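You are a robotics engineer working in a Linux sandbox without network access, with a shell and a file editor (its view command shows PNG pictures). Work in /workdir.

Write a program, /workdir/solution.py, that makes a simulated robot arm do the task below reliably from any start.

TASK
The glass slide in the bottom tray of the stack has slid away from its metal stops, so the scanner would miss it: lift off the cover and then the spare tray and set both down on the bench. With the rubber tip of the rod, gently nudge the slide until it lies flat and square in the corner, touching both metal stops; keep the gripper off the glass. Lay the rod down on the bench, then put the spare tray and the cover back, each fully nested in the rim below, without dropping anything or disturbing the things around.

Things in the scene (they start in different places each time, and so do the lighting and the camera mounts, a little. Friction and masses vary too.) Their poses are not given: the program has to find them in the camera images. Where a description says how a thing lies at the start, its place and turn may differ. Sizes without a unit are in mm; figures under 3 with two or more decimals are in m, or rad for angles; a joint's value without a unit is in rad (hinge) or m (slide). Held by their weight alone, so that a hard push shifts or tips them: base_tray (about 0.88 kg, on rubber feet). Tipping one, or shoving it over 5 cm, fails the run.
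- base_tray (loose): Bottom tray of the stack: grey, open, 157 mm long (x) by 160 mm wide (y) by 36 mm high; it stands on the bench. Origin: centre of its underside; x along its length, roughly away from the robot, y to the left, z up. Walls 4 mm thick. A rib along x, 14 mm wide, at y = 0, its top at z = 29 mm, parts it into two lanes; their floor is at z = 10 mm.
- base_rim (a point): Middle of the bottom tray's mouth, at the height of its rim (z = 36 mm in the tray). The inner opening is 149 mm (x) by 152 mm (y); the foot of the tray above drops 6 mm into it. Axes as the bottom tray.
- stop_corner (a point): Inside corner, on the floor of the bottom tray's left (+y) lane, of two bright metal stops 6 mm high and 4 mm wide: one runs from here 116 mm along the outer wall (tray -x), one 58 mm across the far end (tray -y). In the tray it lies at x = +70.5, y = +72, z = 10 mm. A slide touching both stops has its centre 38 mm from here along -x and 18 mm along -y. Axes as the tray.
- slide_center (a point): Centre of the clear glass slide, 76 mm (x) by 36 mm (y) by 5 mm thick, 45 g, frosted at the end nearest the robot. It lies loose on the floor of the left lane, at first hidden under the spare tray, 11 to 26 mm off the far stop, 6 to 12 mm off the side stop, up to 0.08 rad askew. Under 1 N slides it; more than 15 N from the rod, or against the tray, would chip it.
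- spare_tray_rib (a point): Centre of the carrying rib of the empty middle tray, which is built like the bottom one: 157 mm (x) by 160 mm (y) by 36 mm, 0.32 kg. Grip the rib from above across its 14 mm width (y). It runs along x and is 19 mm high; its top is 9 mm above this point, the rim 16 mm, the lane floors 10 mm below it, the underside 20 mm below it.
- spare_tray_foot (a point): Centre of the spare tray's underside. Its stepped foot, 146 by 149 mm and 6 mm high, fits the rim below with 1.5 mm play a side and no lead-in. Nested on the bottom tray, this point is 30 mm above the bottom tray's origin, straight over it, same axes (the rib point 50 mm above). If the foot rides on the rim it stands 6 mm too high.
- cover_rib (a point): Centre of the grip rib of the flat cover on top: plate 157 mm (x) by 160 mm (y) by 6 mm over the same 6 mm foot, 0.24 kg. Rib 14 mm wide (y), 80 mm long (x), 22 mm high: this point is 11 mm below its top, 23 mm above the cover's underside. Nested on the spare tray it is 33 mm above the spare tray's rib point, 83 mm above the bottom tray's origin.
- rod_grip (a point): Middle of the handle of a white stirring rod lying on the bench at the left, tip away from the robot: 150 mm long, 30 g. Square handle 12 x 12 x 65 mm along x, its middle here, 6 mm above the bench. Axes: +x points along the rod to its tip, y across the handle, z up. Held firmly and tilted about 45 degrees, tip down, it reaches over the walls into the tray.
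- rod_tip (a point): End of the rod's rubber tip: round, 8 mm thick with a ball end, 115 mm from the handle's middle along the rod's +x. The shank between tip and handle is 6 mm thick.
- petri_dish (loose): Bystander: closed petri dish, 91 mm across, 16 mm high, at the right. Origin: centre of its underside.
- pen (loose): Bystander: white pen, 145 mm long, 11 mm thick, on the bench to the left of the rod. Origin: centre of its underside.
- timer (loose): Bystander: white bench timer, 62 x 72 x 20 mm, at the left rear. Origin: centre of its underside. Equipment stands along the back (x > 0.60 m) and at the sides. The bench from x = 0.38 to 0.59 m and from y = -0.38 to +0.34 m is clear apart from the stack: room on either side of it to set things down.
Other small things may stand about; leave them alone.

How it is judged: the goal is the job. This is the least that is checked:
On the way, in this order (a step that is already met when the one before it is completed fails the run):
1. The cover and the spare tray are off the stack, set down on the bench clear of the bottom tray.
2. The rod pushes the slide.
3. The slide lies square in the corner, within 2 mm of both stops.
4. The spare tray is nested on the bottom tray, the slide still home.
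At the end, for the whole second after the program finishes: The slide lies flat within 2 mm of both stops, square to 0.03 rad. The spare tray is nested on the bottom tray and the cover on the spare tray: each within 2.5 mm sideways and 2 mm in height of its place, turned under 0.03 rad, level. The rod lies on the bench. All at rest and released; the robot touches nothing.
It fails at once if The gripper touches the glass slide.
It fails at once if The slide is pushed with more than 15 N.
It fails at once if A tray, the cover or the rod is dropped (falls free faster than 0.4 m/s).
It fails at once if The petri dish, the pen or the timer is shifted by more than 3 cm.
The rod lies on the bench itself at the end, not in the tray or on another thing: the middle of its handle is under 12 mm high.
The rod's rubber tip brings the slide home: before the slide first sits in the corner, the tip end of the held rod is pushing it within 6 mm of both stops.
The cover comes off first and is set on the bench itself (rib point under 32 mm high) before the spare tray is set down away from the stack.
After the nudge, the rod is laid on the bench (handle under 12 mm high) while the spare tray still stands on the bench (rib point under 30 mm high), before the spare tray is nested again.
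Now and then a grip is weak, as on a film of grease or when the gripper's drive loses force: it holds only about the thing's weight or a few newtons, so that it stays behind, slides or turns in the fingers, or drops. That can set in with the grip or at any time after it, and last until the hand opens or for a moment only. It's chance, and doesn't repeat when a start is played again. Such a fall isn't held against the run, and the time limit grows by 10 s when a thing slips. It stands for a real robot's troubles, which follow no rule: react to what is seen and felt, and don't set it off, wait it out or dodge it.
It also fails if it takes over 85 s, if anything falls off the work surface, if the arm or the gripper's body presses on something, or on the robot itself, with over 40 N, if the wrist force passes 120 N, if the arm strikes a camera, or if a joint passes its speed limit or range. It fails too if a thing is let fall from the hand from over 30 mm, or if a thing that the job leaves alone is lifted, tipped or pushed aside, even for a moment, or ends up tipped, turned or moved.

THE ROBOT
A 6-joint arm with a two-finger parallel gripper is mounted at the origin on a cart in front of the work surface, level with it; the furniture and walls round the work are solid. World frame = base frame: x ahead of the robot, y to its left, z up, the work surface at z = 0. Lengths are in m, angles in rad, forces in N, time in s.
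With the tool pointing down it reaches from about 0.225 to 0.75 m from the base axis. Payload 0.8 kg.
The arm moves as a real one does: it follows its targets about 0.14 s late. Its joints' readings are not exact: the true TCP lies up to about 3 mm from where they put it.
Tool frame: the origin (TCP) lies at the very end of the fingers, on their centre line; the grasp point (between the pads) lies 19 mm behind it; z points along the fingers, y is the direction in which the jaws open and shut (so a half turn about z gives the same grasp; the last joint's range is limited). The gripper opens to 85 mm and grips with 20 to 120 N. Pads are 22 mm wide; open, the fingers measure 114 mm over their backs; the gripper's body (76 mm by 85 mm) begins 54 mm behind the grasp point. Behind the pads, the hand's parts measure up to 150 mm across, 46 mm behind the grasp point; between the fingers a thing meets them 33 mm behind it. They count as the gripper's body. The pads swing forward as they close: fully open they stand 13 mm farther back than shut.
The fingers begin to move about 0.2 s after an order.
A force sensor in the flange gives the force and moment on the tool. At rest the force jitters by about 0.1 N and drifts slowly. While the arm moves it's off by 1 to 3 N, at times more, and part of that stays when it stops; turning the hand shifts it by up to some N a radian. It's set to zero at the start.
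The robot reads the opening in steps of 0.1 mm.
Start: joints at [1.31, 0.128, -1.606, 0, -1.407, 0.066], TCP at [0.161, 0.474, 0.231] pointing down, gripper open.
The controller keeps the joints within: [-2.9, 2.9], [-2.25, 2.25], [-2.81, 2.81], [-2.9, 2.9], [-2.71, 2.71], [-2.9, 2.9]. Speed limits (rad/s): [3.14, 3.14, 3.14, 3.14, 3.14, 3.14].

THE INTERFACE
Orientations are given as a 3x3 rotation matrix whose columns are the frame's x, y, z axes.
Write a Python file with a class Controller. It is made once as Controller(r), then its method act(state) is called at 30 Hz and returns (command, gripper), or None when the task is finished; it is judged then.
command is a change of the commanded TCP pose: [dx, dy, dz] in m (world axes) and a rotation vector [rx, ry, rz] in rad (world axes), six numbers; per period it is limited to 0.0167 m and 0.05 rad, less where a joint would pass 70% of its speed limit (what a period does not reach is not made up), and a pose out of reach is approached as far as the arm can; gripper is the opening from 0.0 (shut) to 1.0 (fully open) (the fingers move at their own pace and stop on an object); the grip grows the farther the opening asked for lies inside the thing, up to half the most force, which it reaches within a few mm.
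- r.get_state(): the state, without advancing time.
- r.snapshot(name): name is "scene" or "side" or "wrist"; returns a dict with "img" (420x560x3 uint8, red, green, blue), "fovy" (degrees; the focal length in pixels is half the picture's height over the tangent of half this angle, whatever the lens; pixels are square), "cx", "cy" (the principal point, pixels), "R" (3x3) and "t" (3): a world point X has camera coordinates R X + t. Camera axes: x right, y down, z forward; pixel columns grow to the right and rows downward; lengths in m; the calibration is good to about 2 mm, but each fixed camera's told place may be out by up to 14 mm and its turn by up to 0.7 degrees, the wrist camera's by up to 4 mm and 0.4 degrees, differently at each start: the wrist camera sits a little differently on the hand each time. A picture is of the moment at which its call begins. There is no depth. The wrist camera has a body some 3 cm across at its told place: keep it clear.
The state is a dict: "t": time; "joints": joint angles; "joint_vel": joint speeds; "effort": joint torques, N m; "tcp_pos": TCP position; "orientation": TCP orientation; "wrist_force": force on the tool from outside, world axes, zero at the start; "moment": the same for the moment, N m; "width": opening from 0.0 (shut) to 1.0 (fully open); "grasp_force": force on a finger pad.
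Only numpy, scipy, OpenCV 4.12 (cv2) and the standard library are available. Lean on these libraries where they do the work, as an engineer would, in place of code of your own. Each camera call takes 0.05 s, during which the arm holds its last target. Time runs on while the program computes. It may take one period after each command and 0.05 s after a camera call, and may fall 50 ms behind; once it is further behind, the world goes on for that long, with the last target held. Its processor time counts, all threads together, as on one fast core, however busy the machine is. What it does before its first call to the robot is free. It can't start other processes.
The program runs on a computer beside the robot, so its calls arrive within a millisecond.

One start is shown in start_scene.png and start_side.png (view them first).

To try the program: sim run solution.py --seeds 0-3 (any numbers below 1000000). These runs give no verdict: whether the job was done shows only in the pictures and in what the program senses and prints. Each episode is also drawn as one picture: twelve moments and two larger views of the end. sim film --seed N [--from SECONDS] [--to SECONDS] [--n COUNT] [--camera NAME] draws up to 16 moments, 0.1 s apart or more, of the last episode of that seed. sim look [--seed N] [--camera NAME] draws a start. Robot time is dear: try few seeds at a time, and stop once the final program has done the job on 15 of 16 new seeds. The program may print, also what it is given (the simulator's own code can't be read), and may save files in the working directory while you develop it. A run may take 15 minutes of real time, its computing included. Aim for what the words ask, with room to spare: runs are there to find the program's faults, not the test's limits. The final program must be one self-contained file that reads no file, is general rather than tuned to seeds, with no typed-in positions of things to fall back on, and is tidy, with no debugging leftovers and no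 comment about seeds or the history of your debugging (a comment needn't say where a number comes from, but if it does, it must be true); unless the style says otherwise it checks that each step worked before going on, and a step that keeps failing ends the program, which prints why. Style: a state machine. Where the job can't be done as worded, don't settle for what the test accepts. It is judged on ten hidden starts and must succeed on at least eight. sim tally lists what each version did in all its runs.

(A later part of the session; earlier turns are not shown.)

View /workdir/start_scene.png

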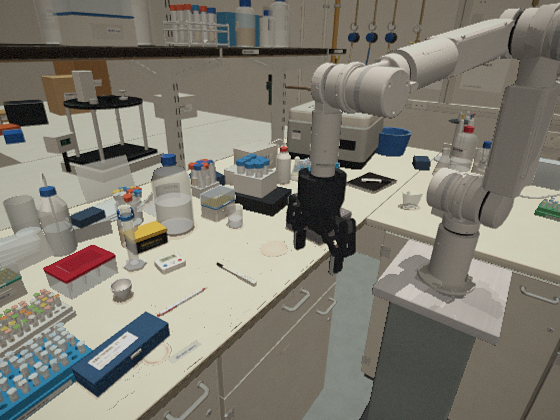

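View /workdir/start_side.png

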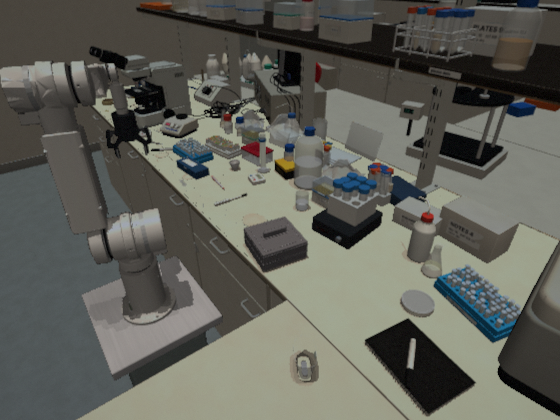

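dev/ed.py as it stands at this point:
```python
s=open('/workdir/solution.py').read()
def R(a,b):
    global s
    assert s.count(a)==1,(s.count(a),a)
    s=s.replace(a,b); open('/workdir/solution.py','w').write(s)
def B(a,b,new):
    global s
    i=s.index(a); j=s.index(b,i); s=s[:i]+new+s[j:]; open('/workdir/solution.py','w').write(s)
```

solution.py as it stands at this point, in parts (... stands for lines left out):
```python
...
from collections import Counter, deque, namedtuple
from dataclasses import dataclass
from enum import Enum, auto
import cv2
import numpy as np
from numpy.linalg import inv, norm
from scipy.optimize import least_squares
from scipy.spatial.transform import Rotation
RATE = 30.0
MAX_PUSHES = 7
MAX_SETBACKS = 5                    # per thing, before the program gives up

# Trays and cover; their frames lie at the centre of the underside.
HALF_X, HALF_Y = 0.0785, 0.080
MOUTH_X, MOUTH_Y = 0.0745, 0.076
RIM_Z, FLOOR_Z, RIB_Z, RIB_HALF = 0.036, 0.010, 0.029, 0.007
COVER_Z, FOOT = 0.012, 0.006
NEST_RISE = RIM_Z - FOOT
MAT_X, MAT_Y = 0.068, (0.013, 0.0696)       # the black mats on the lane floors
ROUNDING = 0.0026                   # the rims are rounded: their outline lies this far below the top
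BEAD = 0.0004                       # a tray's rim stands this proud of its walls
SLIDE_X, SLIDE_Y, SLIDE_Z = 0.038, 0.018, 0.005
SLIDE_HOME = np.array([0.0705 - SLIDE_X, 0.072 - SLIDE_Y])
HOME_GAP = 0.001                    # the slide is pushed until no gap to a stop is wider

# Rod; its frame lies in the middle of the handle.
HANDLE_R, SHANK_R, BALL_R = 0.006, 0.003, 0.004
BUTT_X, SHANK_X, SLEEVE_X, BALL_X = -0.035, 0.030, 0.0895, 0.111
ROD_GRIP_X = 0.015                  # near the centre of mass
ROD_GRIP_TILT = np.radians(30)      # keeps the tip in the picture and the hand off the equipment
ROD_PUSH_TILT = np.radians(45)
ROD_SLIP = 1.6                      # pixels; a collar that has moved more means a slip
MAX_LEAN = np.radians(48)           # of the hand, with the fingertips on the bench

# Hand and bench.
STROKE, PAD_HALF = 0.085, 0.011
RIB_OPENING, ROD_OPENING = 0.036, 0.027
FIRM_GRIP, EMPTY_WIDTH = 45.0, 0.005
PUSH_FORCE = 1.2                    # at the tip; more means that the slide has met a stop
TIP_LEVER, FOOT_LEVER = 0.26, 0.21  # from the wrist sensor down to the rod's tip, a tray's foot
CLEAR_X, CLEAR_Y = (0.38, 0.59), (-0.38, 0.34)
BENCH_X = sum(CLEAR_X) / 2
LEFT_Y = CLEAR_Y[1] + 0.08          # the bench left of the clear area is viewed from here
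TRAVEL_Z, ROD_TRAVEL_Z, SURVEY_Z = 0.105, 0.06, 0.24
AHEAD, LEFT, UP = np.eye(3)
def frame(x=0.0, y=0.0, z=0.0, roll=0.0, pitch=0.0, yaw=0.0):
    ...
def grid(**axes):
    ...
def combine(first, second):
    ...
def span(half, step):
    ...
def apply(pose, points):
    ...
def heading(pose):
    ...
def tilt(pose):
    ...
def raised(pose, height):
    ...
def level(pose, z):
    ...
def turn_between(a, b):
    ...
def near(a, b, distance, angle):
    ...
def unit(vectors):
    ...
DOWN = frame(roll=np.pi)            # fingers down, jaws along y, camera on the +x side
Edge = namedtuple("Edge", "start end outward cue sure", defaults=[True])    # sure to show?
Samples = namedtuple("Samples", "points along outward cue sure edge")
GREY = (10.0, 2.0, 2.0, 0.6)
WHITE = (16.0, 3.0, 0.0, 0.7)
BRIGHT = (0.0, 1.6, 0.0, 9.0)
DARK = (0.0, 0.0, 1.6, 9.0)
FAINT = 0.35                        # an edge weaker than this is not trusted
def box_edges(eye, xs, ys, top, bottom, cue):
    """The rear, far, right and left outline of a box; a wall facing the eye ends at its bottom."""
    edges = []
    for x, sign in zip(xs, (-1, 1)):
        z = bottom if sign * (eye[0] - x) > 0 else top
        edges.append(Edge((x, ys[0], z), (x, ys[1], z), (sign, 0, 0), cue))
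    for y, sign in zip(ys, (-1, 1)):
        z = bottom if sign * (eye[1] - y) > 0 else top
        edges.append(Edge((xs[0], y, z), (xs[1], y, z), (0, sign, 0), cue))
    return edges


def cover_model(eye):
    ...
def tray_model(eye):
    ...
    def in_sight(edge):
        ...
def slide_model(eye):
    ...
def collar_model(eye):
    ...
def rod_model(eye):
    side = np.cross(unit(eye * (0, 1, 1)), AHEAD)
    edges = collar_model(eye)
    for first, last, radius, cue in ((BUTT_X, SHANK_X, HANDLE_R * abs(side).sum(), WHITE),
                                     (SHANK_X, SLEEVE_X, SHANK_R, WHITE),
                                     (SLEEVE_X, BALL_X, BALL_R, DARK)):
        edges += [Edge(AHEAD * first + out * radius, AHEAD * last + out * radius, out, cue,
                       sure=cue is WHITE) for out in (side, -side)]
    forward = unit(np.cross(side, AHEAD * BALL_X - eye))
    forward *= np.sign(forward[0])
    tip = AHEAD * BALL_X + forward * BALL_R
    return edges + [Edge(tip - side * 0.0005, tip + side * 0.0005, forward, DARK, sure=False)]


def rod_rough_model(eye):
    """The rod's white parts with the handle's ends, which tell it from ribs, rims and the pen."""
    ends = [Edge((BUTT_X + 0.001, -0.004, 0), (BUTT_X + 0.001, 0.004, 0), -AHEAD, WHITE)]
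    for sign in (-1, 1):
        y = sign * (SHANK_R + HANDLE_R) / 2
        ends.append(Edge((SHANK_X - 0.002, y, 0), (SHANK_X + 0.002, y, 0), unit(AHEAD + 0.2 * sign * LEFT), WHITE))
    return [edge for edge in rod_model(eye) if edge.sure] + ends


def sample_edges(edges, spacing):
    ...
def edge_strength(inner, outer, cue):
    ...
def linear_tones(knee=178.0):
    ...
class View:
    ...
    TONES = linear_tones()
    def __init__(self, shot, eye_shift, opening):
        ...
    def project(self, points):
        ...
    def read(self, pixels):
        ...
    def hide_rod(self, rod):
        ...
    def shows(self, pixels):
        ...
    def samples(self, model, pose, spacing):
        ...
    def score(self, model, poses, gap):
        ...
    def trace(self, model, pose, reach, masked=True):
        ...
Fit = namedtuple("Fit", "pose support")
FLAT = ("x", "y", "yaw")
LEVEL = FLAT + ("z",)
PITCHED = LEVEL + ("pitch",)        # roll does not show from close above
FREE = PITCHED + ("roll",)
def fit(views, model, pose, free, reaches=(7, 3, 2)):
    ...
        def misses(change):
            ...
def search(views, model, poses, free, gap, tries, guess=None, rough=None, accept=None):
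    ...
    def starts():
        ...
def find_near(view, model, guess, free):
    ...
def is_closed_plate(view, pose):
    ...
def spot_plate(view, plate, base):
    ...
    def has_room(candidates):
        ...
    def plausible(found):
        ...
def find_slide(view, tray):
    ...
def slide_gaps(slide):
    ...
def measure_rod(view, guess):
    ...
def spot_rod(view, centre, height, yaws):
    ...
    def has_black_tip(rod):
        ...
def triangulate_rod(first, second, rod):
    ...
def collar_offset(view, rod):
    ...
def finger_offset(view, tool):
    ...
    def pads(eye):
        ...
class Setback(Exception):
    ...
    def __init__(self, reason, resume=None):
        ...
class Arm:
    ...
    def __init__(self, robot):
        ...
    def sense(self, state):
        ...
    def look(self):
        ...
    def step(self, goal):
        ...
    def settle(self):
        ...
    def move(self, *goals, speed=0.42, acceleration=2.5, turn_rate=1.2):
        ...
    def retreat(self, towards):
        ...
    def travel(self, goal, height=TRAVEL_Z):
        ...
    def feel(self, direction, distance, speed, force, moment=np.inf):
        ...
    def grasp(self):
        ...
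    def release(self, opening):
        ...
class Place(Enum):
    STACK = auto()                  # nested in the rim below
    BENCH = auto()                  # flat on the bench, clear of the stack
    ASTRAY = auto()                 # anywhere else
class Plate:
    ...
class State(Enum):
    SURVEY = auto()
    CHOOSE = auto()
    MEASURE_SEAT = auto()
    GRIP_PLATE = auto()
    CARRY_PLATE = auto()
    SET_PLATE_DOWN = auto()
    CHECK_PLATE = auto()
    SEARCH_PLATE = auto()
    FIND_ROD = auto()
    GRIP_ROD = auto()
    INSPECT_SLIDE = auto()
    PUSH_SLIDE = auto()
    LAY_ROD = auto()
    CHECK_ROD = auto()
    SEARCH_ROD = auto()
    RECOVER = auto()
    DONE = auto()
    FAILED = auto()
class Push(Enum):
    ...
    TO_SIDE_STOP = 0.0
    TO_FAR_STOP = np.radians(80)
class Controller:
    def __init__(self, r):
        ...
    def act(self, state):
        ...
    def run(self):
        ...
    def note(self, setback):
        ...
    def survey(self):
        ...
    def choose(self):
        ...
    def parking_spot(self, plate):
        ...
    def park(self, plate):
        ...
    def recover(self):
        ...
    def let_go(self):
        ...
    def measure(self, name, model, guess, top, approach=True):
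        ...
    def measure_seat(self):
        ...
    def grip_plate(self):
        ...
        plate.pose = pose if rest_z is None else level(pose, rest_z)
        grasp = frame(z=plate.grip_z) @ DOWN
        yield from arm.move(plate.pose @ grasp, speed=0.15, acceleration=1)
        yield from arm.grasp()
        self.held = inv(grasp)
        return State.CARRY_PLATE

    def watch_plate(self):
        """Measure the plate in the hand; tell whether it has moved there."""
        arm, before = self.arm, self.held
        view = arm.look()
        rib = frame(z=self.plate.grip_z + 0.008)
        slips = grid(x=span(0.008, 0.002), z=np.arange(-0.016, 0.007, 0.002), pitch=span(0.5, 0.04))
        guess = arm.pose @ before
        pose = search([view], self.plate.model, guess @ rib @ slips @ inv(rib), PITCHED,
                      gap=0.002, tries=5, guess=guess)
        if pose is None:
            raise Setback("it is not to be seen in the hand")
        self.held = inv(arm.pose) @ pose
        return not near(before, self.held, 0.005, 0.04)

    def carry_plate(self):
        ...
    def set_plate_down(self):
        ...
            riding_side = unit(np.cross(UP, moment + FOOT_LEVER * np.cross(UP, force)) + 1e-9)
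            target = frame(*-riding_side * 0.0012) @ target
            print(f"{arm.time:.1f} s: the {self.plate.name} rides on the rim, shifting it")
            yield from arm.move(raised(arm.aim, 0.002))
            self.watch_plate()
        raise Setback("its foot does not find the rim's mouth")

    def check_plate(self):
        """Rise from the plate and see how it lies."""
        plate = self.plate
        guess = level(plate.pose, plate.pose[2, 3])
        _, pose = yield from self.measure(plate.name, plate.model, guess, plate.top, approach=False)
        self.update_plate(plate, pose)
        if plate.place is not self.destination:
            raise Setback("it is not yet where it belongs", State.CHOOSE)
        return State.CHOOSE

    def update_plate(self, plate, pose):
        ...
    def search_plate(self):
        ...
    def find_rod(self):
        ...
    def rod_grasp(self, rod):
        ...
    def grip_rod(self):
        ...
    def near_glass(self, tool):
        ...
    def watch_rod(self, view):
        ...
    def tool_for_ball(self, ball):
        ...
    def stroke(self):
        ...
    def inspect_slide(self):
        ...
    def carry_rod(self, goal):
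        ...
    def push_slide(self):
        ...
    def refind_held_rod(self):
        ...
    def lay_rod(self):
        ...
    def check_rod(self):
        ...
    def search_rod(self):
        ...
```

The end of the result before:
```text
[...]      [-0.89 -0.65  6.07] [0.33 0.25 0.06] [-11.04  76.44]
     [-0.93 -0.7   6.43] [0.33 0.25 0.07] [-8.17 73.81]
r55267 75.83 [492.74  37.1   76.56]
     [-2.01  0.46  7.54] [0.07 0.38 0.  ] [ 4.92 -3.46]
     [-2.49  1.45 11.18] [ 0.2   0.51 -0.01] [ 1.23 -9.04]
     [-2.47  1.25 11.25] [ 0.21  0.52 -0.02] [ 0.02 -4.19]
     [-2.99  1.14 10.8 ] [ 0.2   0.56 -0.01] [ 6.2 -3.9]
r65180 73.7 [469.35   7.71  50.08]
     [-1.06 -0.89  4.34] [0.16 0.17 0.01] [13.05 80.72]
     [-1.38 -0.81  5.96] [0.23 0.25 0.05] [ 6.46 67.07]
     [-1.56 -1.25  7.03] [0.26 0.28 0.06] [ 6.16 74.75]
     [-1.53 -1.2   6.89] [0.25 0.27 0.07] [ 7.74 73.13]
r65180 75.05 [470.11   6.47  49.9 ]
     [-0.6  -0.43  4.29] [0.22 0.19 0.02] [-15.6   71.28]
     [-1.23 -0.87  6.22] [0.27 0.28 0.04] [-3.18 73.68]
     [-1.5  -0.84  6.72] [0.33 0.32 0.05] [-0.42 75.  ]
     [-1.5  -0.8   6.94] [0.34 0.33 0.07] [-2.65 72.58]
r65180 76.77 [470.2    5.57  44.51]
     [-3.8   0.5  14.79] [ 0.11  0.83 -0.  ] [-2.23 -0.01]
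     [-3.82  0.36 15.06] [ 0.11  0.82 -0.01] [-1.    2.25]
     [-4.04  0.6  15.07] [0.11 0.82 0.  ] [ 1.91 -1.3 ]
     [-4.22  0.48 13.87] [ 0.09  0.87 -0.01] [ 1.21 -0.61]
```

```bash
cd /workdir/dev; python3 - <<'E'
from ed import *
B("    def watch_plate","    def check_plate",'''    def see_held_plate(self):
        """The plate's pose in the hand as it now appears."""
        arm = self.arm
        view, guess, rib = arm.look(), arm.pose @ self.held, frame(z=self.plate.grip_z + 0.008)
        slips = grid(x=span(0.008, 0.002), z=np.arange(-0.016, 0.007, 0.002), pitch=span(0.5, 0.04))
        pose = search([view], self.plate.model, guess @ rib @ slips @ inv(rib), PITCHED,
                      gap=0.002, tries=5, guess=guess)
        if pose is None:
            raise Setback("it is not to be seen in the hand")
        return inv(arm.pose) @ pose

    def carry_plate(self):
        """Lift the plate just clear of the stack, see that it holds, and bring it over its target."""
        arm, plate = self.arm, self.plate
        high_side = plate.pose[2, 3] + HALF_Y * np.sin(tilt(plate.pose))
        height = max(plate.stack_z + FOOT, high_side) + CARRY_GAP
        route = [raised(arm.aim, height - plate.pose[2, 3])]
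        if tilt(plate.pose) > 0.01:
            route.append(level(plate.pose, height) @ inv(self.held))
        yield from arm.move(*route, acceleration=1)
        gripped, self.held = self.held, self.see_held_plate()
        if not near(gripped, self.held, 0.006, 0.05) or arm.grip < FIRM_GRIP:
            if plate.place is not Place.ASTRAY:
                yield from arm.move(raised(plate.pose, FOOT + 0.004) @ inv(self.held), speed=0.15)
            raise Setback("it is sliding in the fingers")
        over = raised(self.target, height - self.target[2, 3])
        low = raised(self.target, CARRY_GAP + 0.002)
        yield from arm.move(over @ inv(self.held), low @ inv(self.held), speed=0.32, acceleration=1.5)
        return State.SET_PLATE_DOWN

    def set_plate_down(self):
        """Lower the plate by feel; if its foot rides on the rim, shift it away from that side."""
        arm, target = self.arm, self.target
        # A rim below can pass for the plate's far edge, so only sinking or tipping counts as a slip.
        seen = self.see_held_plate()
        if abs((seen - self.held)[2, 3]) > 0.0012 or norm(turn_between(seen, self.held)) > 0.012:
            self.held = seen
        nesting = self.destination is Place.STACK
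        clearance = FOOT + 0.003 if nesting else 0.005
        for _ in range(6):
            yield from arm.move(raised(target, clearance) @ inv(self.held), acceleration=1)
            contact = yield from arm.feel(-UP, clearance + 0.008, 0.014, 3.0)
            if contact is None:
                raise Setback("nothing was felt beneath it")
            if not nesting or (inv(target) @ arm.pose @ self.held)[2, 3] < FOOT / 2:
                yield from self.let_go()
                return State.CHECK_PLATE
            print(f"{arm.time:.1f} s: the {self.plate.name} rides on the rim, shifting it")
            force, moment = contact
            support = np.cross(UP, moment + FOOT_LEVER * np.cross(UP, force)) @ target[:3, :3]
            axis = abs(support[:2]).argmax()
            target = target @ frame(*np.eye(3)[axis] * np.copysign(0.0013, -support[axis]))
            yield from arm.move(raised(arm.aim, 0.002))
        raise Setback("its foot does not find the rim's mouth")

''')
R("NEST_RISE = RIM_Z - FOOT\n","NEST_RISE = RIM_Z - FOOT\nCARRY_GAP = 0.016                   # between a carried foot and the rim it passes over\n")
B("    forward = unit(np.cross(side, AHEAD * BALL_X - eye))","def rod_rough_model","    return edges\n\n\n")
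R("RIB_OPENING, ROD_OPENING = 0.036, 0.027","RIB_OPENING, ROD_OPENING = 0.036, 0.024")
E
cat ../solution.py; awk 'length>104{print FILENAME": "FNR": "length}' ../solution.py
```

```text
"""Open a stack of trays, nudge the glass slide into its corner with a rod, close the stack.

Every pose comes from fitting edge models to pictures of the wrist camera; contacts are felt
with the wrist sensor.  The controller is a state machine: a state is a generator that yields
one arm command per period and returns the next state.  Poses are 4x4 matrices, lengths in m.
"""
from collections import Counter, deque, namedtuple
from dataclasses import dataclass
from enum import Enum, auto

import cv2
import numpy as np
from numpy.linalg import inv, norm
from scipy.optimize import least_squares
from scipy.spatial.transform import Rotation

RATE = 30.0
MAX_PUSHES = 7
MAX_SETBACKS = 5                    # per thing, before the program gives up

# Trays and cover; their frames lie at the centre of the underside.
HALF_X, HALF_Y = 0.0785, 0.080
MOUTH_X, MOUTH_Y = 0.0745, 0.076
RIM_Z, FLOOR_Z, RIB_Z, RIB_HALF = 0.036, 0.010, 0.029, 0.007
COVER_Z, FOOT = 0.012, 0.006
NEST_RISE = RIM_Z - FOOT
CARRY_GAP = 0.016                   # between a carried foot and the rim it passes over
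MAT_X, MAT_Y = 0.068, (0.013, 0.0696)       # the black mats on the lane floors
ROUNDING = 0.0026                   # the rims are rounded: their outline lies this far below the top
BEAD = 0.0004                       # a tray's rim stands this proud of its walls
SLIDE_X, SLIDE_Y, SLIDE_Z = 0.038, 0.018, 0.005
SLIDE_HOME = np.array([0.0705 - SLIDE_X, 0.072 - SLIDE_Y])
HOME_GAP = 0.001                    # the slide is pushed until no gap to a stop is wider

# Rod; its frame lies in the middle of the handle.
HANDLE_R, SHANK_R, BALL_R = 0.006, 0.003, 0.004
BUTT_X, SHANK_X, SLEEVE_X, BALL_X = -0.035, 0.030, 0.0895, 0.111
ROD_GRIP_X = 0.015                  # near the centre of mass
ROD_GRIP_TILT = np.radians(30)      # keeps the tip in the picture and the hand off the equipment
ROD_PUSH_TILT = np.radians(45)
ROD_SLIP = 1.6                      # pixels; a collar that has moved more means a slip
MAX_LEAN = np.radians(48)           # of the hand, with the fingertips on the bench

# Hand and bench.
STROKE, PAD_HALF = 0.085, 0.011
RIB_OPENING, ROD_OPENING = 0.036, 0.024
FIRM_GRIP, EMPTY_WIDTH = 45.0, 0.005
PUSH_FORCE = 1.2                    # at the tip; more means that the slide has met a stop
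TIP_LEVER, FOOT_LEVER = 0.26, 0.21  # from the wrist sensor down to the rod's tip, a tray's foot
CLEAR_X, CLEAR_Y = (0.38, 0.59), (-0.38, 0.34)
BENCH_X = sum(CLEAR_X) / 2
LEFT_Y = CLEAR_Y[1] + 0.08          # the bench left of the clear area is viewed from here
TRAVEL_Z, ROD_TRAVEL_Z, SURVEY_Z = 0.105, 0.06, 0.24
AHEAD, LEFT, UP = np.eye(3)


# ------------------------------------------------------------------------------- geometry

def frame(x=0.0, y=0.0, z=0.0, roll=0.0, pitch=0.0, yaw=0.0):
    """A pose, or an array of poses if arrays are given."""
    values = np.stack(np.broadcast_arrays(x, y, z, roll, pitch, yaw), -1).astype(float)
    rows = values.reshape(-1, 6)
    poses = np.tile(np.eye(4), (len(rows), 1, 1))
    poses[:, :3, :3] = Rotation.from_euler("xyz", rows[:, 3:]).as_matrix()
    poses[:, :3, 3] = rows[:, :3]
    return poses.reshape(values.shape[:-1] + (4, 4))


def grid(**axes):
    """The poses for all combinations of the given coordinates."""
    mesh = np.meshgrid(*axes.values())
    return frame(**{name: m.ravel() for name, m in zip(axes, mesh)})


def combine(first, second):
    return (first[:, None] @ second).reshape(-1, 4, 4)


def span(half, step):
    count = round(half / step)
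    return np.arange(-count, count + 1) * step


def apply(pose, points):
    return np.asarray(points) @ pose[:3, :3].T + pose[:3, 3]


def heading(pose):
    return np.arctan2(pose[1, 0], pose[0, 0])


def tilt(pose):
    return np.arccos(np.clip(pose[2, 2], -1, 1))


def raised(pose, height):
    return frame(z=height) @ pose


def level(pose, z):
    return frame(pose[0, 3], pose[1, 3], z, yaw=heading(pose))


def turn_between(a, b):
    return Rotation.from_matrix(b[:3, :3] @ a[:3, :3].T).as_rotvec()


def near(a, b, distance, angle):
    return norm(a[:3, 3] - b[:3, 3]) < distance and norm(turn_between(a, b)) < angle


def unit(vectors):
    return vectors / norm(vectors, axis=-1, keepdims=True)


DOWN = frame(roll=np.pi)            # fingers down, jaws along y, camera on the +x side


# ---------------------------------------------------------------------------- edge models
# A model maps the eye's position in a thing's frame to the edges seen from there.  A cue weighs
# the step from an edge's inner to its outer side: (bluer inside, brighter inside, darker inside,
# the most that brightness may count).  The bench is yellower than the things, also in shadow.

Edge = namedtuple("Edge", "start end outward cue sure", defaults=[True])    # sure to show?
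Samples = namedtuple("Samples", "points along outward cue sure edge")
GREY = (10.0, 2.0, 2.0, 0.6)
WHITE = (16.0, 3.0, 0.0, 0.7)
BRIGHT = (0.0, 1.6, 0.0, 9.0)
DARK = (0.0, 0.0, 1.6, 9.0)
FAINT = 0.35                        # an edge weaker than this is not trusted


def box_edges(eye, xs, ys, top, bottom, cue):
    """The rear, far, right and left outline of a box; a wall facing the eye ends at its bottom."""
    edges = []
    for x, sign in zip(xs, (-1, 1)):
        z = bottom if sign * (eye[0] - x) > 0 else top
        edges.append(Edge((x, ys[0], z), (x, ys[1], z), (sign, 0, 0), cue))
    for y, sign in zip(ys, (-1, 1)):
        z = bottom if sign * (eye[1] - y) > 0 else top
        edges.append(Edge((xs[0], y, z), (xs[1], y, z), (0, sign, 0), cue))
    return edges


def cover_model(eye):
    return box_edges(eye, (-HALF_X, HALF_X), (-HALF_Y, HALF_Y), COVER_Z - ROUNDING, FOOT, GREY)


def tray_model(eye):
    """The outline and those edges of the mats that no wall, rib, stop or slide hides."""
    def in_sight(edge):
        point = np.add(edge.start, edge.end) / 2 + 0.001 * np.array(edge.outward)
        ray = (eye - point) / (eye[2] - FLOOR_Z)
        at_rim, at_rib = point + ray * (RIM_Z - FLOOR_Z), point + ray * (RIB_Z - FLOOR_Z)
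        return (abs(at_rim[0]) < MOUTH_X and abs(at_rim[1]) < MOUTH_Y
                and at_rib[1] * np.sign(point[1]) > RIB_HALF)

    right = box_edges(eye, (-MAT_X, MAT_X), (-MAT_Y[1], -MAT_Y[0]), FLOOR_Z, FLOOR_Z, DARK)
    left = box_edges(eye, (-MAT_X, MAT_X), MAT_Y, FLOOR_Z, FLOOR_Z, DARK)
    x, y = HALF_X + BEAD, HALF_Y + BEAD
    outline = box_edges(eye, (-x, x), (-y, y), RIM_Z - ROUNDING, FOOT, GREY)
    return outline + list(filter(in_sight, right + left[::2]))


def slide_model(eye):
    """The rear and right edge, which face the black mat wherever the slide lies."""
    return box_edges(eye, (-SLIDE_X, SLIDE_X), (-SLIDE_Y, SLIDE_Y), SLIDE_Z, SLIDE_Z, BRIGHT)[::2]


def collar_model(eye):
    """The step from the rod's white shank to its black tip, which shows on any background."""
    facing = unit(eye * (0, 1, 1))
    collar, across = AHEAD * SLEEVE_X + facing * SHANK_R, np.cross(facing, AHEAD) * SHANK_R / 2
    return [Edge(collar - across, collar + across, AHEAD, BRIGHT)]


def rod_model(eye):
    side = np.cross(unit(eye * (0, 1, 1)), AHEAD)
    edges = collar_model(eye)
    for first, last, radius, cue in ((BUTT_X, SHANK_X, HANDLE_R * abs(side).sum(), WHITE),
                                     (SHANK_X, SLEEVE_X, SHANK_R, WHITE),
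                                     (SLEEVE_X, BALL_X, BALL_R, DARK)):
        edges += [Edge(AHEAD * first + out * radius, AHEAD * last + out * radius, out, cue,
                       sure=cue is WHITE) for out in (side, -side)]
    return edges


def rod_rough_model(eye):
    """The rod's white parts with the handle's ends, which tell it from ribs, rims and the pen."""
    ends = [Edge((BUTT_X + 0.001, -0.004, 0), (BUTT_X + 0.001, 0.004, 0), -AHEAD, WHITE)]
    for sign in (-1, 1):
        y = sign * (SHANK_R + HANDLE_R) / 2
        ends.append(Edge((SHANK_X - 0.002, y, 0), (SHANK_X + 0.002, y, 0), unit(AHEAD + 0.2 * sign * LEFT), WHITE))
    return [edge for edge in rod_model(eye) if edge.sure] + ends


def sample_edges(edges, spacing):
    rows = []
    for index, (start, end, outward, cue, sure) in enumerate(edges):
        line = np.subtract(end, start)
        for share in np.linspace(0.08, 0.92, max(3, round(norm(line) / spacing))):
            rows.append((start + share * line, unit(line), outward, cue, sure, index))
    return Samples(*map(np.array, zip(*rows)))


def edge_strength(inner, outer, cue):
    """How well the layers to either side of an edge fit its cue; 1 is a clear edge."""
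    bluer, brighter, darker, cap = cue
    brightness, tint = inner[..., 0] - outer[..., 0], inner[..., 1] - outer[..., 1]
    not_black = np.clip((outer[..., 2] - 38) / 18, 0, 1)            # black has no tint to go by
    contrast = np.minimum(np.maximum(brightness * brighter, -brightness * darker), cap)
    beyond_shadow = (brightness - 0.9) * brighter / 2               # no shadow is that deep
    return np.maximum(np.maximum(tint * bluer * not_black, contrast), beyond_shadow)


# --------------------------------------------------------------------------------- vision

def linear_tones(knee=178.0):
    """A table that undoes the camera's compression of highlights."""
    value, room = np.arange(256.0), 255.0 - knee
    bright = knee + room * np.arctanh(np.clip((value - knee) / room, 0, 0.98))
    return np.where(value > knee, bright, value).astype(np.float32)


class View:
    """A wrist picture with its geometry; `layers` holds log brightness, tint and brightness."""
    TONES = linear_tones()

    def __init__(self, shot, eye_shift, opening):
        rgb = cv2.LUT(np.ascontiguousarray(shot["img"]), self.TONES)
        brightness = cv2.transform(rgb, np.full((1, 3), 1 / 3))
        tint = np.log((rgb[..., 2] + 6) / (rgb[..., 0] + 6))
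        self.layers = cv2.merge([np.log(brightness + 8), tint, brightness])
        self.size = np.array(brightness.shape[::-1])
        self.focal = self.size[1] / 2 / np.tan(np.radians(shot["fovy"]) / 2)
        self.centre = np.array([shot["cx"], shot["cy"]])
        self.rotation = np.array(shot["R"])
        self.eye = -self.rotation.T @ np.array(shot["t"]) + eye_shift
        lens = np.array([[self.focal, 0, shot["cx"]], [0, self.focal, shot["cy"]], [0, 0, 1]])
        self.matrix = lens @ self.rotation @ np.c_[np.eye(3), -self.eye]
        self.opening = opening
        self.rod_pixels = None

    def project(self, points):
        scaled = points @ self.matrix[:, :3].T + self.matrix[:, 3]
        return scaled[..., :2] / scaled[..., 2:]

    def read(self, pixels):
        return cv2.remap(self.layers, pixels.astype(np.float32), None, cv2.INTER_LINEAR,
                         borderMode=cv2.BORDER_REPLICATE)

    def hide_rod(self, rod):
        self.rod_pixels = self.project(apply(rod, (BALL_X + 2 * BALL_R, 0, 0)))

    def shows(self, pixels):
        """Whether pixels lie in the picture, clear of the hand and of a rod that it holds."""
        column, row = pixels[..., 0], pixels[..., 1]
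        beside_hand = abs(column - self.centre[0]) - self.focal * (0.12 + 3.4 * self.opening)
        clear = ((column > 3) & (column < self.size[0] - 4) & (row > 3) & (row < self.size[1] - 4)
                 & (row < self.centre[1] + 0.14 * self.focal + 0.55 * np.maximum(beside_hand, 0)))
        if self.rod_pixels is not None:
            clear &= (abs(column - self.rod_pixels[0]) > 14) | (row < self.rod_pixels[1])
        return clear

    def samples(self, model, pose, spacing):
        return sample_edges(model(apply(inv(pose), self.eye)), spacing)

    def score(self, model, poses, gap):
        """Rate many poses by the contrast `gap` to either side of each of the model's edges."""
        samples = self.samples(model, poses[len(poses) // 2], 0.016)
        count = len(samples.points)
        probes = np.vstack([samples.points - gap * samples.outward,
                            samples.points + gap * samples.outward])
        probes = np.c_[probes, np.ones(2 * count)].T.astype(np.float32)
        members = np.eye(samples.edge[-1] + 1, dtype=np.float32)[samples.edge]
        floor, scores = np.where(samples.sure, 0, 0.6).astype(np.float32), []
        for batch in np.array_split(poses, len(poses) // 1000 + 1):
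            scaled = (self.matrix @ batch).astype(np.float32) @ probes
            pixels = cv2.merge([scaled[:, 0] / scaled[:, 2], scaled[:, 1] / scaled[:, 2]])
            values, seen = self.read(pixels), self.shows(pixels[:, :count])
            strength = edge_strength(values[:, :count], values[:, count:],
                                     samples.cue.T.astype(np.float32))
            evidence = np.where(seen, np.clip(strength, floor, 1), np.float32(0.3))
            scores.append(np.log(0.15 + evidence @ members / members.sum(0)).mean(1))
        return np.concatenate(scores)

    def trace(self, model, pose, reach, masked=True):
        """Find each visible model point's edge within `reach` pixels, to a part of a pixel."""
        samples = self.samples(model, pose, 0.004)
        pixels = self.project(apply(pose, samples.points))
        along = unit(self.project(apply(pose, samples.points + 1e-4 * samples.along)) - pixels)
        outward = self.project(apply(pose, samples.points + 1e-4 * samples.outward)) - pixels
        normal = unit(outward - along * (outward * along).sum(1, keepdims=True))
        offsets = np.arange(-reach - 1, reach + 3.6, 0.25)
        lines = pixels[:, None] + offsets[:, None] * normal[:, None]
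        profile = sum(self.read(lines + k * along[:, None]) for k in (-1, 0, 1)) / 3
        inner, outer, offsets = profile[:, :-18], profile[:, 8:-10].copy(), offsets[4:-14]
        outer[..., 2] = np.minimum(outer[..., 2], profile[:, 18:, 2])       # black just beyond counts
        step, strength = inner - outer, edge_strength(inner, outer, samples.cue.T[..., None])
        rank = np.tanh(strength / 1.6) * (1.6 + 0.7 * abs(step[..., 0]))
        rank *= 1 - 0.4 * (offsets / reach) ** 2
        rows, best = np.arange(len(pixels)), rank.argmax(1)
        on_bench = (step[rows, best, 1] > 0.04) & (step[rows, best, 0] < 1.0)
        by_tint = (samples.cue == WHITE).all(1) & on_bench      # there the rod's shading misleads
        slope = (profile[:, 3:-15] - profile[:, 5:-13])[rows, :, np.where(by_tint, 1, 2)]
        slope *= abs(offsets - offsets[best, None]) < 1.6
        weight = np.maximum(slope * np.sign(slope[rows, abs(slope).argmax(1), None]), 0) + 1e-9
        found = pixels + normal * ((weight @ offsets) / weight.sum(1))[:, None]
        strength = strength[rows, best]
        seen = (self.shows(pixels) | (not masked)) & (samples.sure | (strength > FAINT))
        return samples.points[seen], found[seen], normal[seen], strength[seen]


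Fit = namedtuple("Fit", "pose support")
FLAT = ("x", "y", "yaw")
LEVEL = FLAT + ("z",)
PITCHED = LEVEL + ("pitch",)        # roll does not show from close above
FREE = PITCHED + ("roll",)


def fit(views, model, pose, free, reaches=(7, 3, 2)):
< truncated lines 322-822 >
...WN
        yield from arm.move(plate.pose @ grasp, speed=0.15, acceleration=1)
        yield from arm.grasp()
        self.held = inv(grasp)
        return State.CARRY_PLATE

    def see_held_plate(self):
        """The plate's pose in the hand as it now appears."""
        arm = self.arm
        view, guess, rib = arm.look(), arm.pose @ self.held, frame(z=self.plate.grip_z + 0.008)
        slips = grid(x=span(0.008, 0.002), z=np.arange(-0.016, 0.007, 0.002), pitch=span(0.5, 0.04))
        pose = search([view], self.plate.model, guess @ rib @ slips @ inv(rib), PITCHED,
                      gap=0.002, tries=5, guess=guess)
        if pose is None:
            raise Setback("it is not to be seen in the hand")
        return inv(arm.pose) @ pose

    def carry_plate(self):
        """Lift the plate just clear of the stack, see that it holds, and bring it over its target."""
        arm, plate = self.arm, self.plate
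        high_side = plate.pose[2, 3] + HALF_Y * np.sin(tilt(plate.pose))
        height = max(plate.stack_z + FOOT, high_side) + CARRY_GAP
        route = [raised(arm.aim, height - plate.pose[2, 3])]
        if tilt(plate.pose) > 0.01:
            route.append(level(plate.pose, height) @ inv(self.held))
        yield from arm.move(*route, acceleration=1)
        gripped, self.held = self.held, self.see_held_plate()
        if not near(gripped, self.held, 0.006, 0.05) or arm.grip < FIRM_GRIP:
            if plate.place is not Place.ASTRAY:
                yield from arm.move(raised(plate.pose, FOOT + 0.004) @ inv(self.held), speed=0.15)
            raise Setback("it is sliding in the fingers")
        over = raised(self.target, height - self.target[2, 3])
        low = raised(self.target, CARRY_GAP + 0.002)
        yield from arm.move(over @ inv(self.held), low @ inv(self.held), speed=0.32, acceleration=1.5)
        return State.SET_PLATE_DOWN

    def set_plate_down(self):
        """Lower the plate by feel; if its foot rides on the rim, shift it away from that side."""
        arm, target = self.arm, self.target
        # A rim below can pass for the plate's far edge, so only sinking or tipping counts as a slip.
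        seen = self.see_held_plate()
        if abs((seen - self.held)[2, 3]) > 0.0012 or norm(turn_between(seen, self.held)) > 0.012:
            self.held = seen
        nesting = self.destination is Place.STACK
        clearance = FOOT + 0.003 if nesting else 0.005
        for _ in range(6):
            yield from arm.move(raised(target, clearance) @ inv(self.held), acceleration=1)
            contact = yield from arm.feel(-UP, clearance + 0.008, 0.014, 3.0)
            if contact is None:
                raise Setback("nothing was felt beneath it")
            if not nesting or (inv(target) @ arm.pose @ self.held)[2, 3] < FOOT / 2:
                yield from self.let_go()
                return State.CHECK_PLATE
            print(f"{arm.time:.1f} s: the {self.plate.name} rides on the rim, shifting it")
            force, moment = contact
            support = np.cross(UP, moment + FOOT_LEVER * np.cross(UP, force)) @ target[:3, :3]
            axis = abs(support[:2]).argmax()
            target = target @ frame(*np.eye(3)[axis] * np.copysign(0.0013, -support[axis]))
            yield from arm.move(raised(arm.aim, 0.002))
        raise Setback("its foot does not find the rim's mouth")

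    def check_plate(self):
        """Rise from the plate and see how it lies."""
        plate = self.plate
        guess = level(plate.pose, plate.pose[2, 3])
        _, pose = yield from self.measure(plate.name, plate.model, guess, plate.top, approach=False)
        self.update_plate(plate, pose)
        if plate.place is not self.destination:
            raise Setback("it is not yet where it belongs", State.CHOOSE)
        return State.CHOOSE

    def update_plate(self, plate, pose):
        seat = self.base if plate is self.spare else self.spare.pose
        flat = tilt(pose) < 0.025
        beyond_spot = plate.side * (pose - self.parking_spot(plate))[1, 3]
        if flat and abs(pose[2, 3] - plate.stack_z) < 0.0022 and near(
                level(pose, 0), level(seat, 0), 0.004, 0.03):
            plate.pose, plate.place = level(pose, plate.stack_z), Place.STACK
        elif flat and abs(pose[2, 3]) < 0.005 and beyond_spot > -0.012 and abs(heading(pose)) < 0.12:
            plate.pose, plate.place = level(pose, 0), Place.BENCH
        else:
            plate.pose, plate.place = pose, Place.ASTRAY

    def search_plate(self):
        """Look for a plate that got away, all along the way between the stack and its spot."""
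        arm, plate = self.arm, self.plate
        height = SURVEY_Z + 0.015 * self.setbacks[plate.name]
        x, y = (self.base + self.parking_spot(plate))[:2, 3] / 2
        yield from arm.travel(frame(x - 0.025, y, height) @ DOWN, 0.13)
        pose = spot_plate(arm.look(), plate, self.base)
        if pose is None:
            raise Setback("it is not to be found")
        _, pose = yield from self.measure(plate.name, plate.model, pose, plate.top, approach=False)
        self.update_plate(plate, pose)
        return State.CHOOSE

    # Rod and slide

    def find_rod(self):
        arm = self.arm
        arm.opening = ROD_OPENING
        height = SURVEY_Z + 0.03 * self.setbacks["rod"]
        yield from arm.travel(frame(BENCH_X - 0.045, LEFT_Y, height, pitch=-0.2) @ DOWN)
        rod = spot_rod(arm.look(), (BENCH_X, LEFT_Y), HANDLE_R, span(1.2, 0.04))
        if rod is None:
            raise Setback("it is not to be seen")
        self.rod = self.rod_rest = rod
        return State.GRIP_ROD

    def rod_grasp(self, rod):
        """The tool pose whose pads' lowest corner is level with the handle's underside."""
        rise = np.arcsin(rod[2, 0])
        lean = np.clip(ROD_GRIP_TILT - rise, 0.2, ROD_GRIP_TILT)
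        z = PAD_HALF * np.sin(lean) - HANDLE_R
        upright = frame(*rod[:3, 3], pitch=-rise, yaw=heading(rod))
        return upright @ frame(ROD_GRIP_X, 0, z, pitch=-lean) @ DOWN

    def grip_rod(self):
        arm = self.arm
        arm.opening = ROD_OPENING
        yield from arm.travel(raised(self.rod_grasp(self.rod), 0.045))
        rod = measure_rod(self.arm.look(), self.rod)
        if rod is None:
            raise Setback("it is not where it was expected")
        self.rod, grasp = rod, self.rod_grasp(rod)
        if self.near_glass(grasp):
            raise Setback("its handle lies too near the glass to be gripped")
        gap, speed, self.tip_doubt = (0.005, 0.014, 0.005) if self.rod_on_bench else (0.025, 0.022, 0.012)
        yield from arm.move(raised(grasp, gap), speed=0.15, acceleration=1)
        if (yield from arm.feel(-UP, gap + 0.005, speed, 3.0)):
            yield from arm.move(raised(arm.aim, 0.0008))
        yield from arm.grasp()
        self.held, self.rod_on_bench = inv(arm.pose) @ rod, False
        view = arm.look()
        seen = measure_rod(view, rod)
        if seen is None:
            raise Setback("it is not to be seen in the hand")
        self.held, self.collar = inv(arm.pose) @ seen, collar_offset(view, seen)
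        yield from arm.move(raised(arm.aim, 0.06))
        self.watch_rod(arm.look())
        return State.LAY_ROD if self.slide_home else State.INSPECT_SLIDE

    def near_glass(self, tool):
        x, y, z = (inv(self.base) @ tool)[:3, 3]
        rear = -MOUTH_X if self.slide is None else self.slide[0, 3] - SLIDE_X - 0.025
        in_lane = rear < x < MOUTH_X and -RIB_HALF < y < MOUTH_Y
        return in_lane and z < FLOOR_Z + SLIDE_Z + 0.018

    def watch_rod(self, view):
        """Make sure that the rod still sits in the fingers as it was gripped."""
        shift = collar_offset(view, self.arm.pose @ self.held) - self.collar
        if not abs(shift) < ROD_SLIP or self.arm.grip < FIRM_GRIP:
            raise Setback("it has moved in the fingers")

    def tool_for_ball(self, ball):
        """The tool pose that puts the tip's ball at a point of the bottom tray for this push."""
        rod = self.base @ frame(*ball, pitch=ROD_PUSH_TILT, yaw=self.push.value) @ frame(-BALL_X)
        return rod @ inv(self.held)

    def stroke(self):
        """Where in the tray the ball starts this push, its direction, and its way to the stop."""
        slide, gap = self.slide, 0.004
        far_gap, side_gap = SLIDE_HOME - slide[:2, 3]
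        if self.push is Push.TO_SIDE_STOP:      # a little forward, to keep it at the far stop
            edge = apply(slide, (0, -SLIDE_Y, 0))
            gap = min(gap, (edge[1] - RIB_HALF) / 2 - BALL_R)
            direction = unit(LEFT + 0.25 * AHEAD)
            return edge + (0, -BALL_R - gap, BALL_R), direction, (gap + side_gap) / direction[1]
        if side_gap < 0.002:                    # off centre, to keep it at the side stop
            y, direction = -0.006, unit(AHEAD + 0.06 * LEFT)
        else:                                   # through its centre, so that it does not turn
            y, direction = SLIDE_X * np.tan(heading(slide)), AHEAD
        return apply(slide, (-SLIDE_X, y, 0)) + (-BALL_R - gap, 0, BALL_R), direction, gap + far_gap

    def inspect_slide(self):
        """Hover with the rod as it is to push, measure the slide, and choose the next push."""
        arm = self.arm
        if self.push is Push.TO_SIDE_STOP:
            x, y = SLIDE_HOME[0] - 0.005, 0.004
        else:
            x, y = (0.008 if self.slide is None else self.slide[0, 3]) - SLIDE_X - 0.014, SLIDE_HOME[1]
        yield from self.carry_rod(self.tool_for_ball((x, y, ROD_TRAVEL_Z)))
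        view = arm.look()
        self.watch_rod(view)
        view.hide_rod(arm.pose @ self.held)
        tray = find_near(view, tray_model, self.base, LEVEL)
        slide = None if tray is None else find_slide(view, tray)
        if slide is None:
            raise Setback("the slide is not to be seen")
        self.base, self.slide = level(tray, 0), slide
        far_gap, side_gap = slide_gaps(slide)
        if max(far_gap, side_gap) < HOME_GAP:
            self.slide_home = True
            return State.LAY_ROD
        nearly_at_far_stop = SLIDE_HOME[0] - slide[0, 3] < 0.003
        needed = Push.TO_SIDE_STOP if side_gap >= HOME_GAP and nearly_at_far_stop else Push.TO_FAR_STOP
        if needed is not self.push:
            self.push = needed
            return State.INSPECT_SLIDE
        return State.PUSH_SLIDE

    def carry_rod(self, goal):
        """Lift the held rod enough to pass over the trays and the cover, and go to a tool pose."""
        arm = self.arm
        rise = ROD_TRAVEL_Z - apply(arm.aim @ self.held, np.outer((BUTT_X, BALL_X), AHEAD))[:, 2].min()
        yield from arm.move(*[raised(arm.aim, rise)] if rise > 0.005 else [], goal)

    def push_slide(self):
        """Feel for the lane's floor beside the slide, then push until the stop is felt."""
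        arm = self.arm
        self.pushes += 1
        if self.pushes > MAX_PUSHES:
            raise Setback("the slide does not stay in its corner")
        start, direction, distance = self.stroke()
        yield from arm.move(self.tool_for_ball(start + (RIM_Z - FLOOR_Z + 0.008) * UP),
                            self.tool_for_ball(start + self.tip_doubt * UP), speed=0.15, acceleration=1.2)
        if not (yield from arm.feel(-UP, 2 * self.tip_doubt + 0.004, 0.012, 1.5, moment=0.07)):
            raise Setback("the lane's floor was not felt")
        yield from arm.move(raised(arm.aim, 0.0009))
        forward = self.base[:3, :3] @ direction
        yield from arm.feel(forward, distance + 0.005,
                            lambda covered: 0.02 if covered < distance - 0.002 else 0.007,
                            3.0, moment=PUSH_FORCE * TIP_LEVER)
        yield from arm.feel(-forward, 0.002, 0.015, np.inf)
        self.push = Push.TO_SIDE_STOP
        return State.INSPECT_SLIDE

    def refind_held_rod(self):
        """Measure the rod anew if it has turned or slid between the pads."""
        view, rod = self.arm.look(), self.arm.pose @ self.held
        if abs(collar_offset(view, rod) - self.collar) < ROD_SLIP:
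            return
        slips = grid(x=span(0.014, 0.001), pitch=np.arange(-0.5, 1.3, 0.02))
        rod = search([view], rod_model, rod @ frame(ROD_GRIP_X) @ slips @ frame(-ROD_GRIP_X), FLAT,
                     gap=0.0015, tries=2, rough=rod_rough_model)
        if rod is not None:
            self.held = inv(self.arm.pose) @ rod

    def lay_rod(self):
        """Lay the rod where it was found; one that hangs tip down is swung level on its tip."""
        arm = self.arm
        droop = max(0.0, np.arctan2(self.held[2, 0], self.held[0, 0]) - MAX_LEAN)
        rest = self.rod_rest @ frame(BALL_X, pitch=droop) @ frame(-BALL_X) @ inv(self.held)
        rest = raised(rest, max(0.0, -apply(rest, np.outer((-PAD_HALF, PAD_HALF), AHEAD))[:, 2].min()))
        yield from self.carry_rod(raised(rest, ROD_TRAVEL_Z))
        yield from arm.move(raised(rest, 0.006), speed=0.15, acceleration=1)
        if droop > 0:
            self.held = self.held @ frame(ROD_GRIP_X, pitch=-droop) @ frame(-ROD_GRIP_X)
            yield from arm.move(raised(self.rod_rest, 0.005) @ inv(self.held), speed=0.08)
        if not (yield from arm.feel(-UP, 0.02, 0.014, 3.0)):
            raise Setback("the bench was not felt")
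        yield from self.let_go()
        self.rod = level(self.rod, HANDLE_R)
        return State.CHECK_ROD

    def check_rod(self):
        yield from self.arm.move(raised(self.arm.aim, 0.08))
        rod = measure_rod(self.arm.look(), self.rod)
        if rod is None:
            raise Setback("it does not lie where it was put")
        self.rod, self.rod_on_bench = rod, True
        return State.CHOOSE

    def search_rod(self):
        """Find a rod that got away, from two sides, since it may lie on a tray or lean on one."""
        arm = self.arm
        x, y, _ = apply(self.rod, ROD_GRIP_X * AHEAD)
        height = SURVEY_Z + 0.02 * (self.setbacks["rod"] - 2)
        yield from arm.travel(frame(x - 0.055, y, height, pitch=-0.2) @ DOWN, 0.13)
        first = arm.look()
        rod = spot_rod(first, (x, y), RIM_Z / 2, heading(self.rod) + span(np.pi, 0.05))
        if rod is None:
            raise Setback("it is not to be found")
        across = rod[:3, 1] * np.copysign(0.075, rod[:3, 1] @ (rod[:3, 3] - first.eye - AHEAD * 0.05))
        yield from arm.move(frame(*across) @ arm.aim)
        rod = triangulate_rod(first, arm.look(), rod)
        if rod is None:
            raise Setback("its height is not to be made out")
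        flat = rod[2, 3] < HANDLE_R + 0.004 and abs(rod[2, 0]) < 0.06
        self.rod = level(rod, HANDLE_R) if flat else rod
        ends = apply(self.rod, np.outer((BUTT_X, BALL_X), AHEAD))
        self.rod_on_bench = flat and ends[:, 1].min() > self.cover.pose[1, 3] + HALF_Y + 0.02
        return State.CHOOSE
../solution.py: 193: 115
../solution.py: 387: 106
../solution.py: 949: 106
../solution.py: 1037: 106
```

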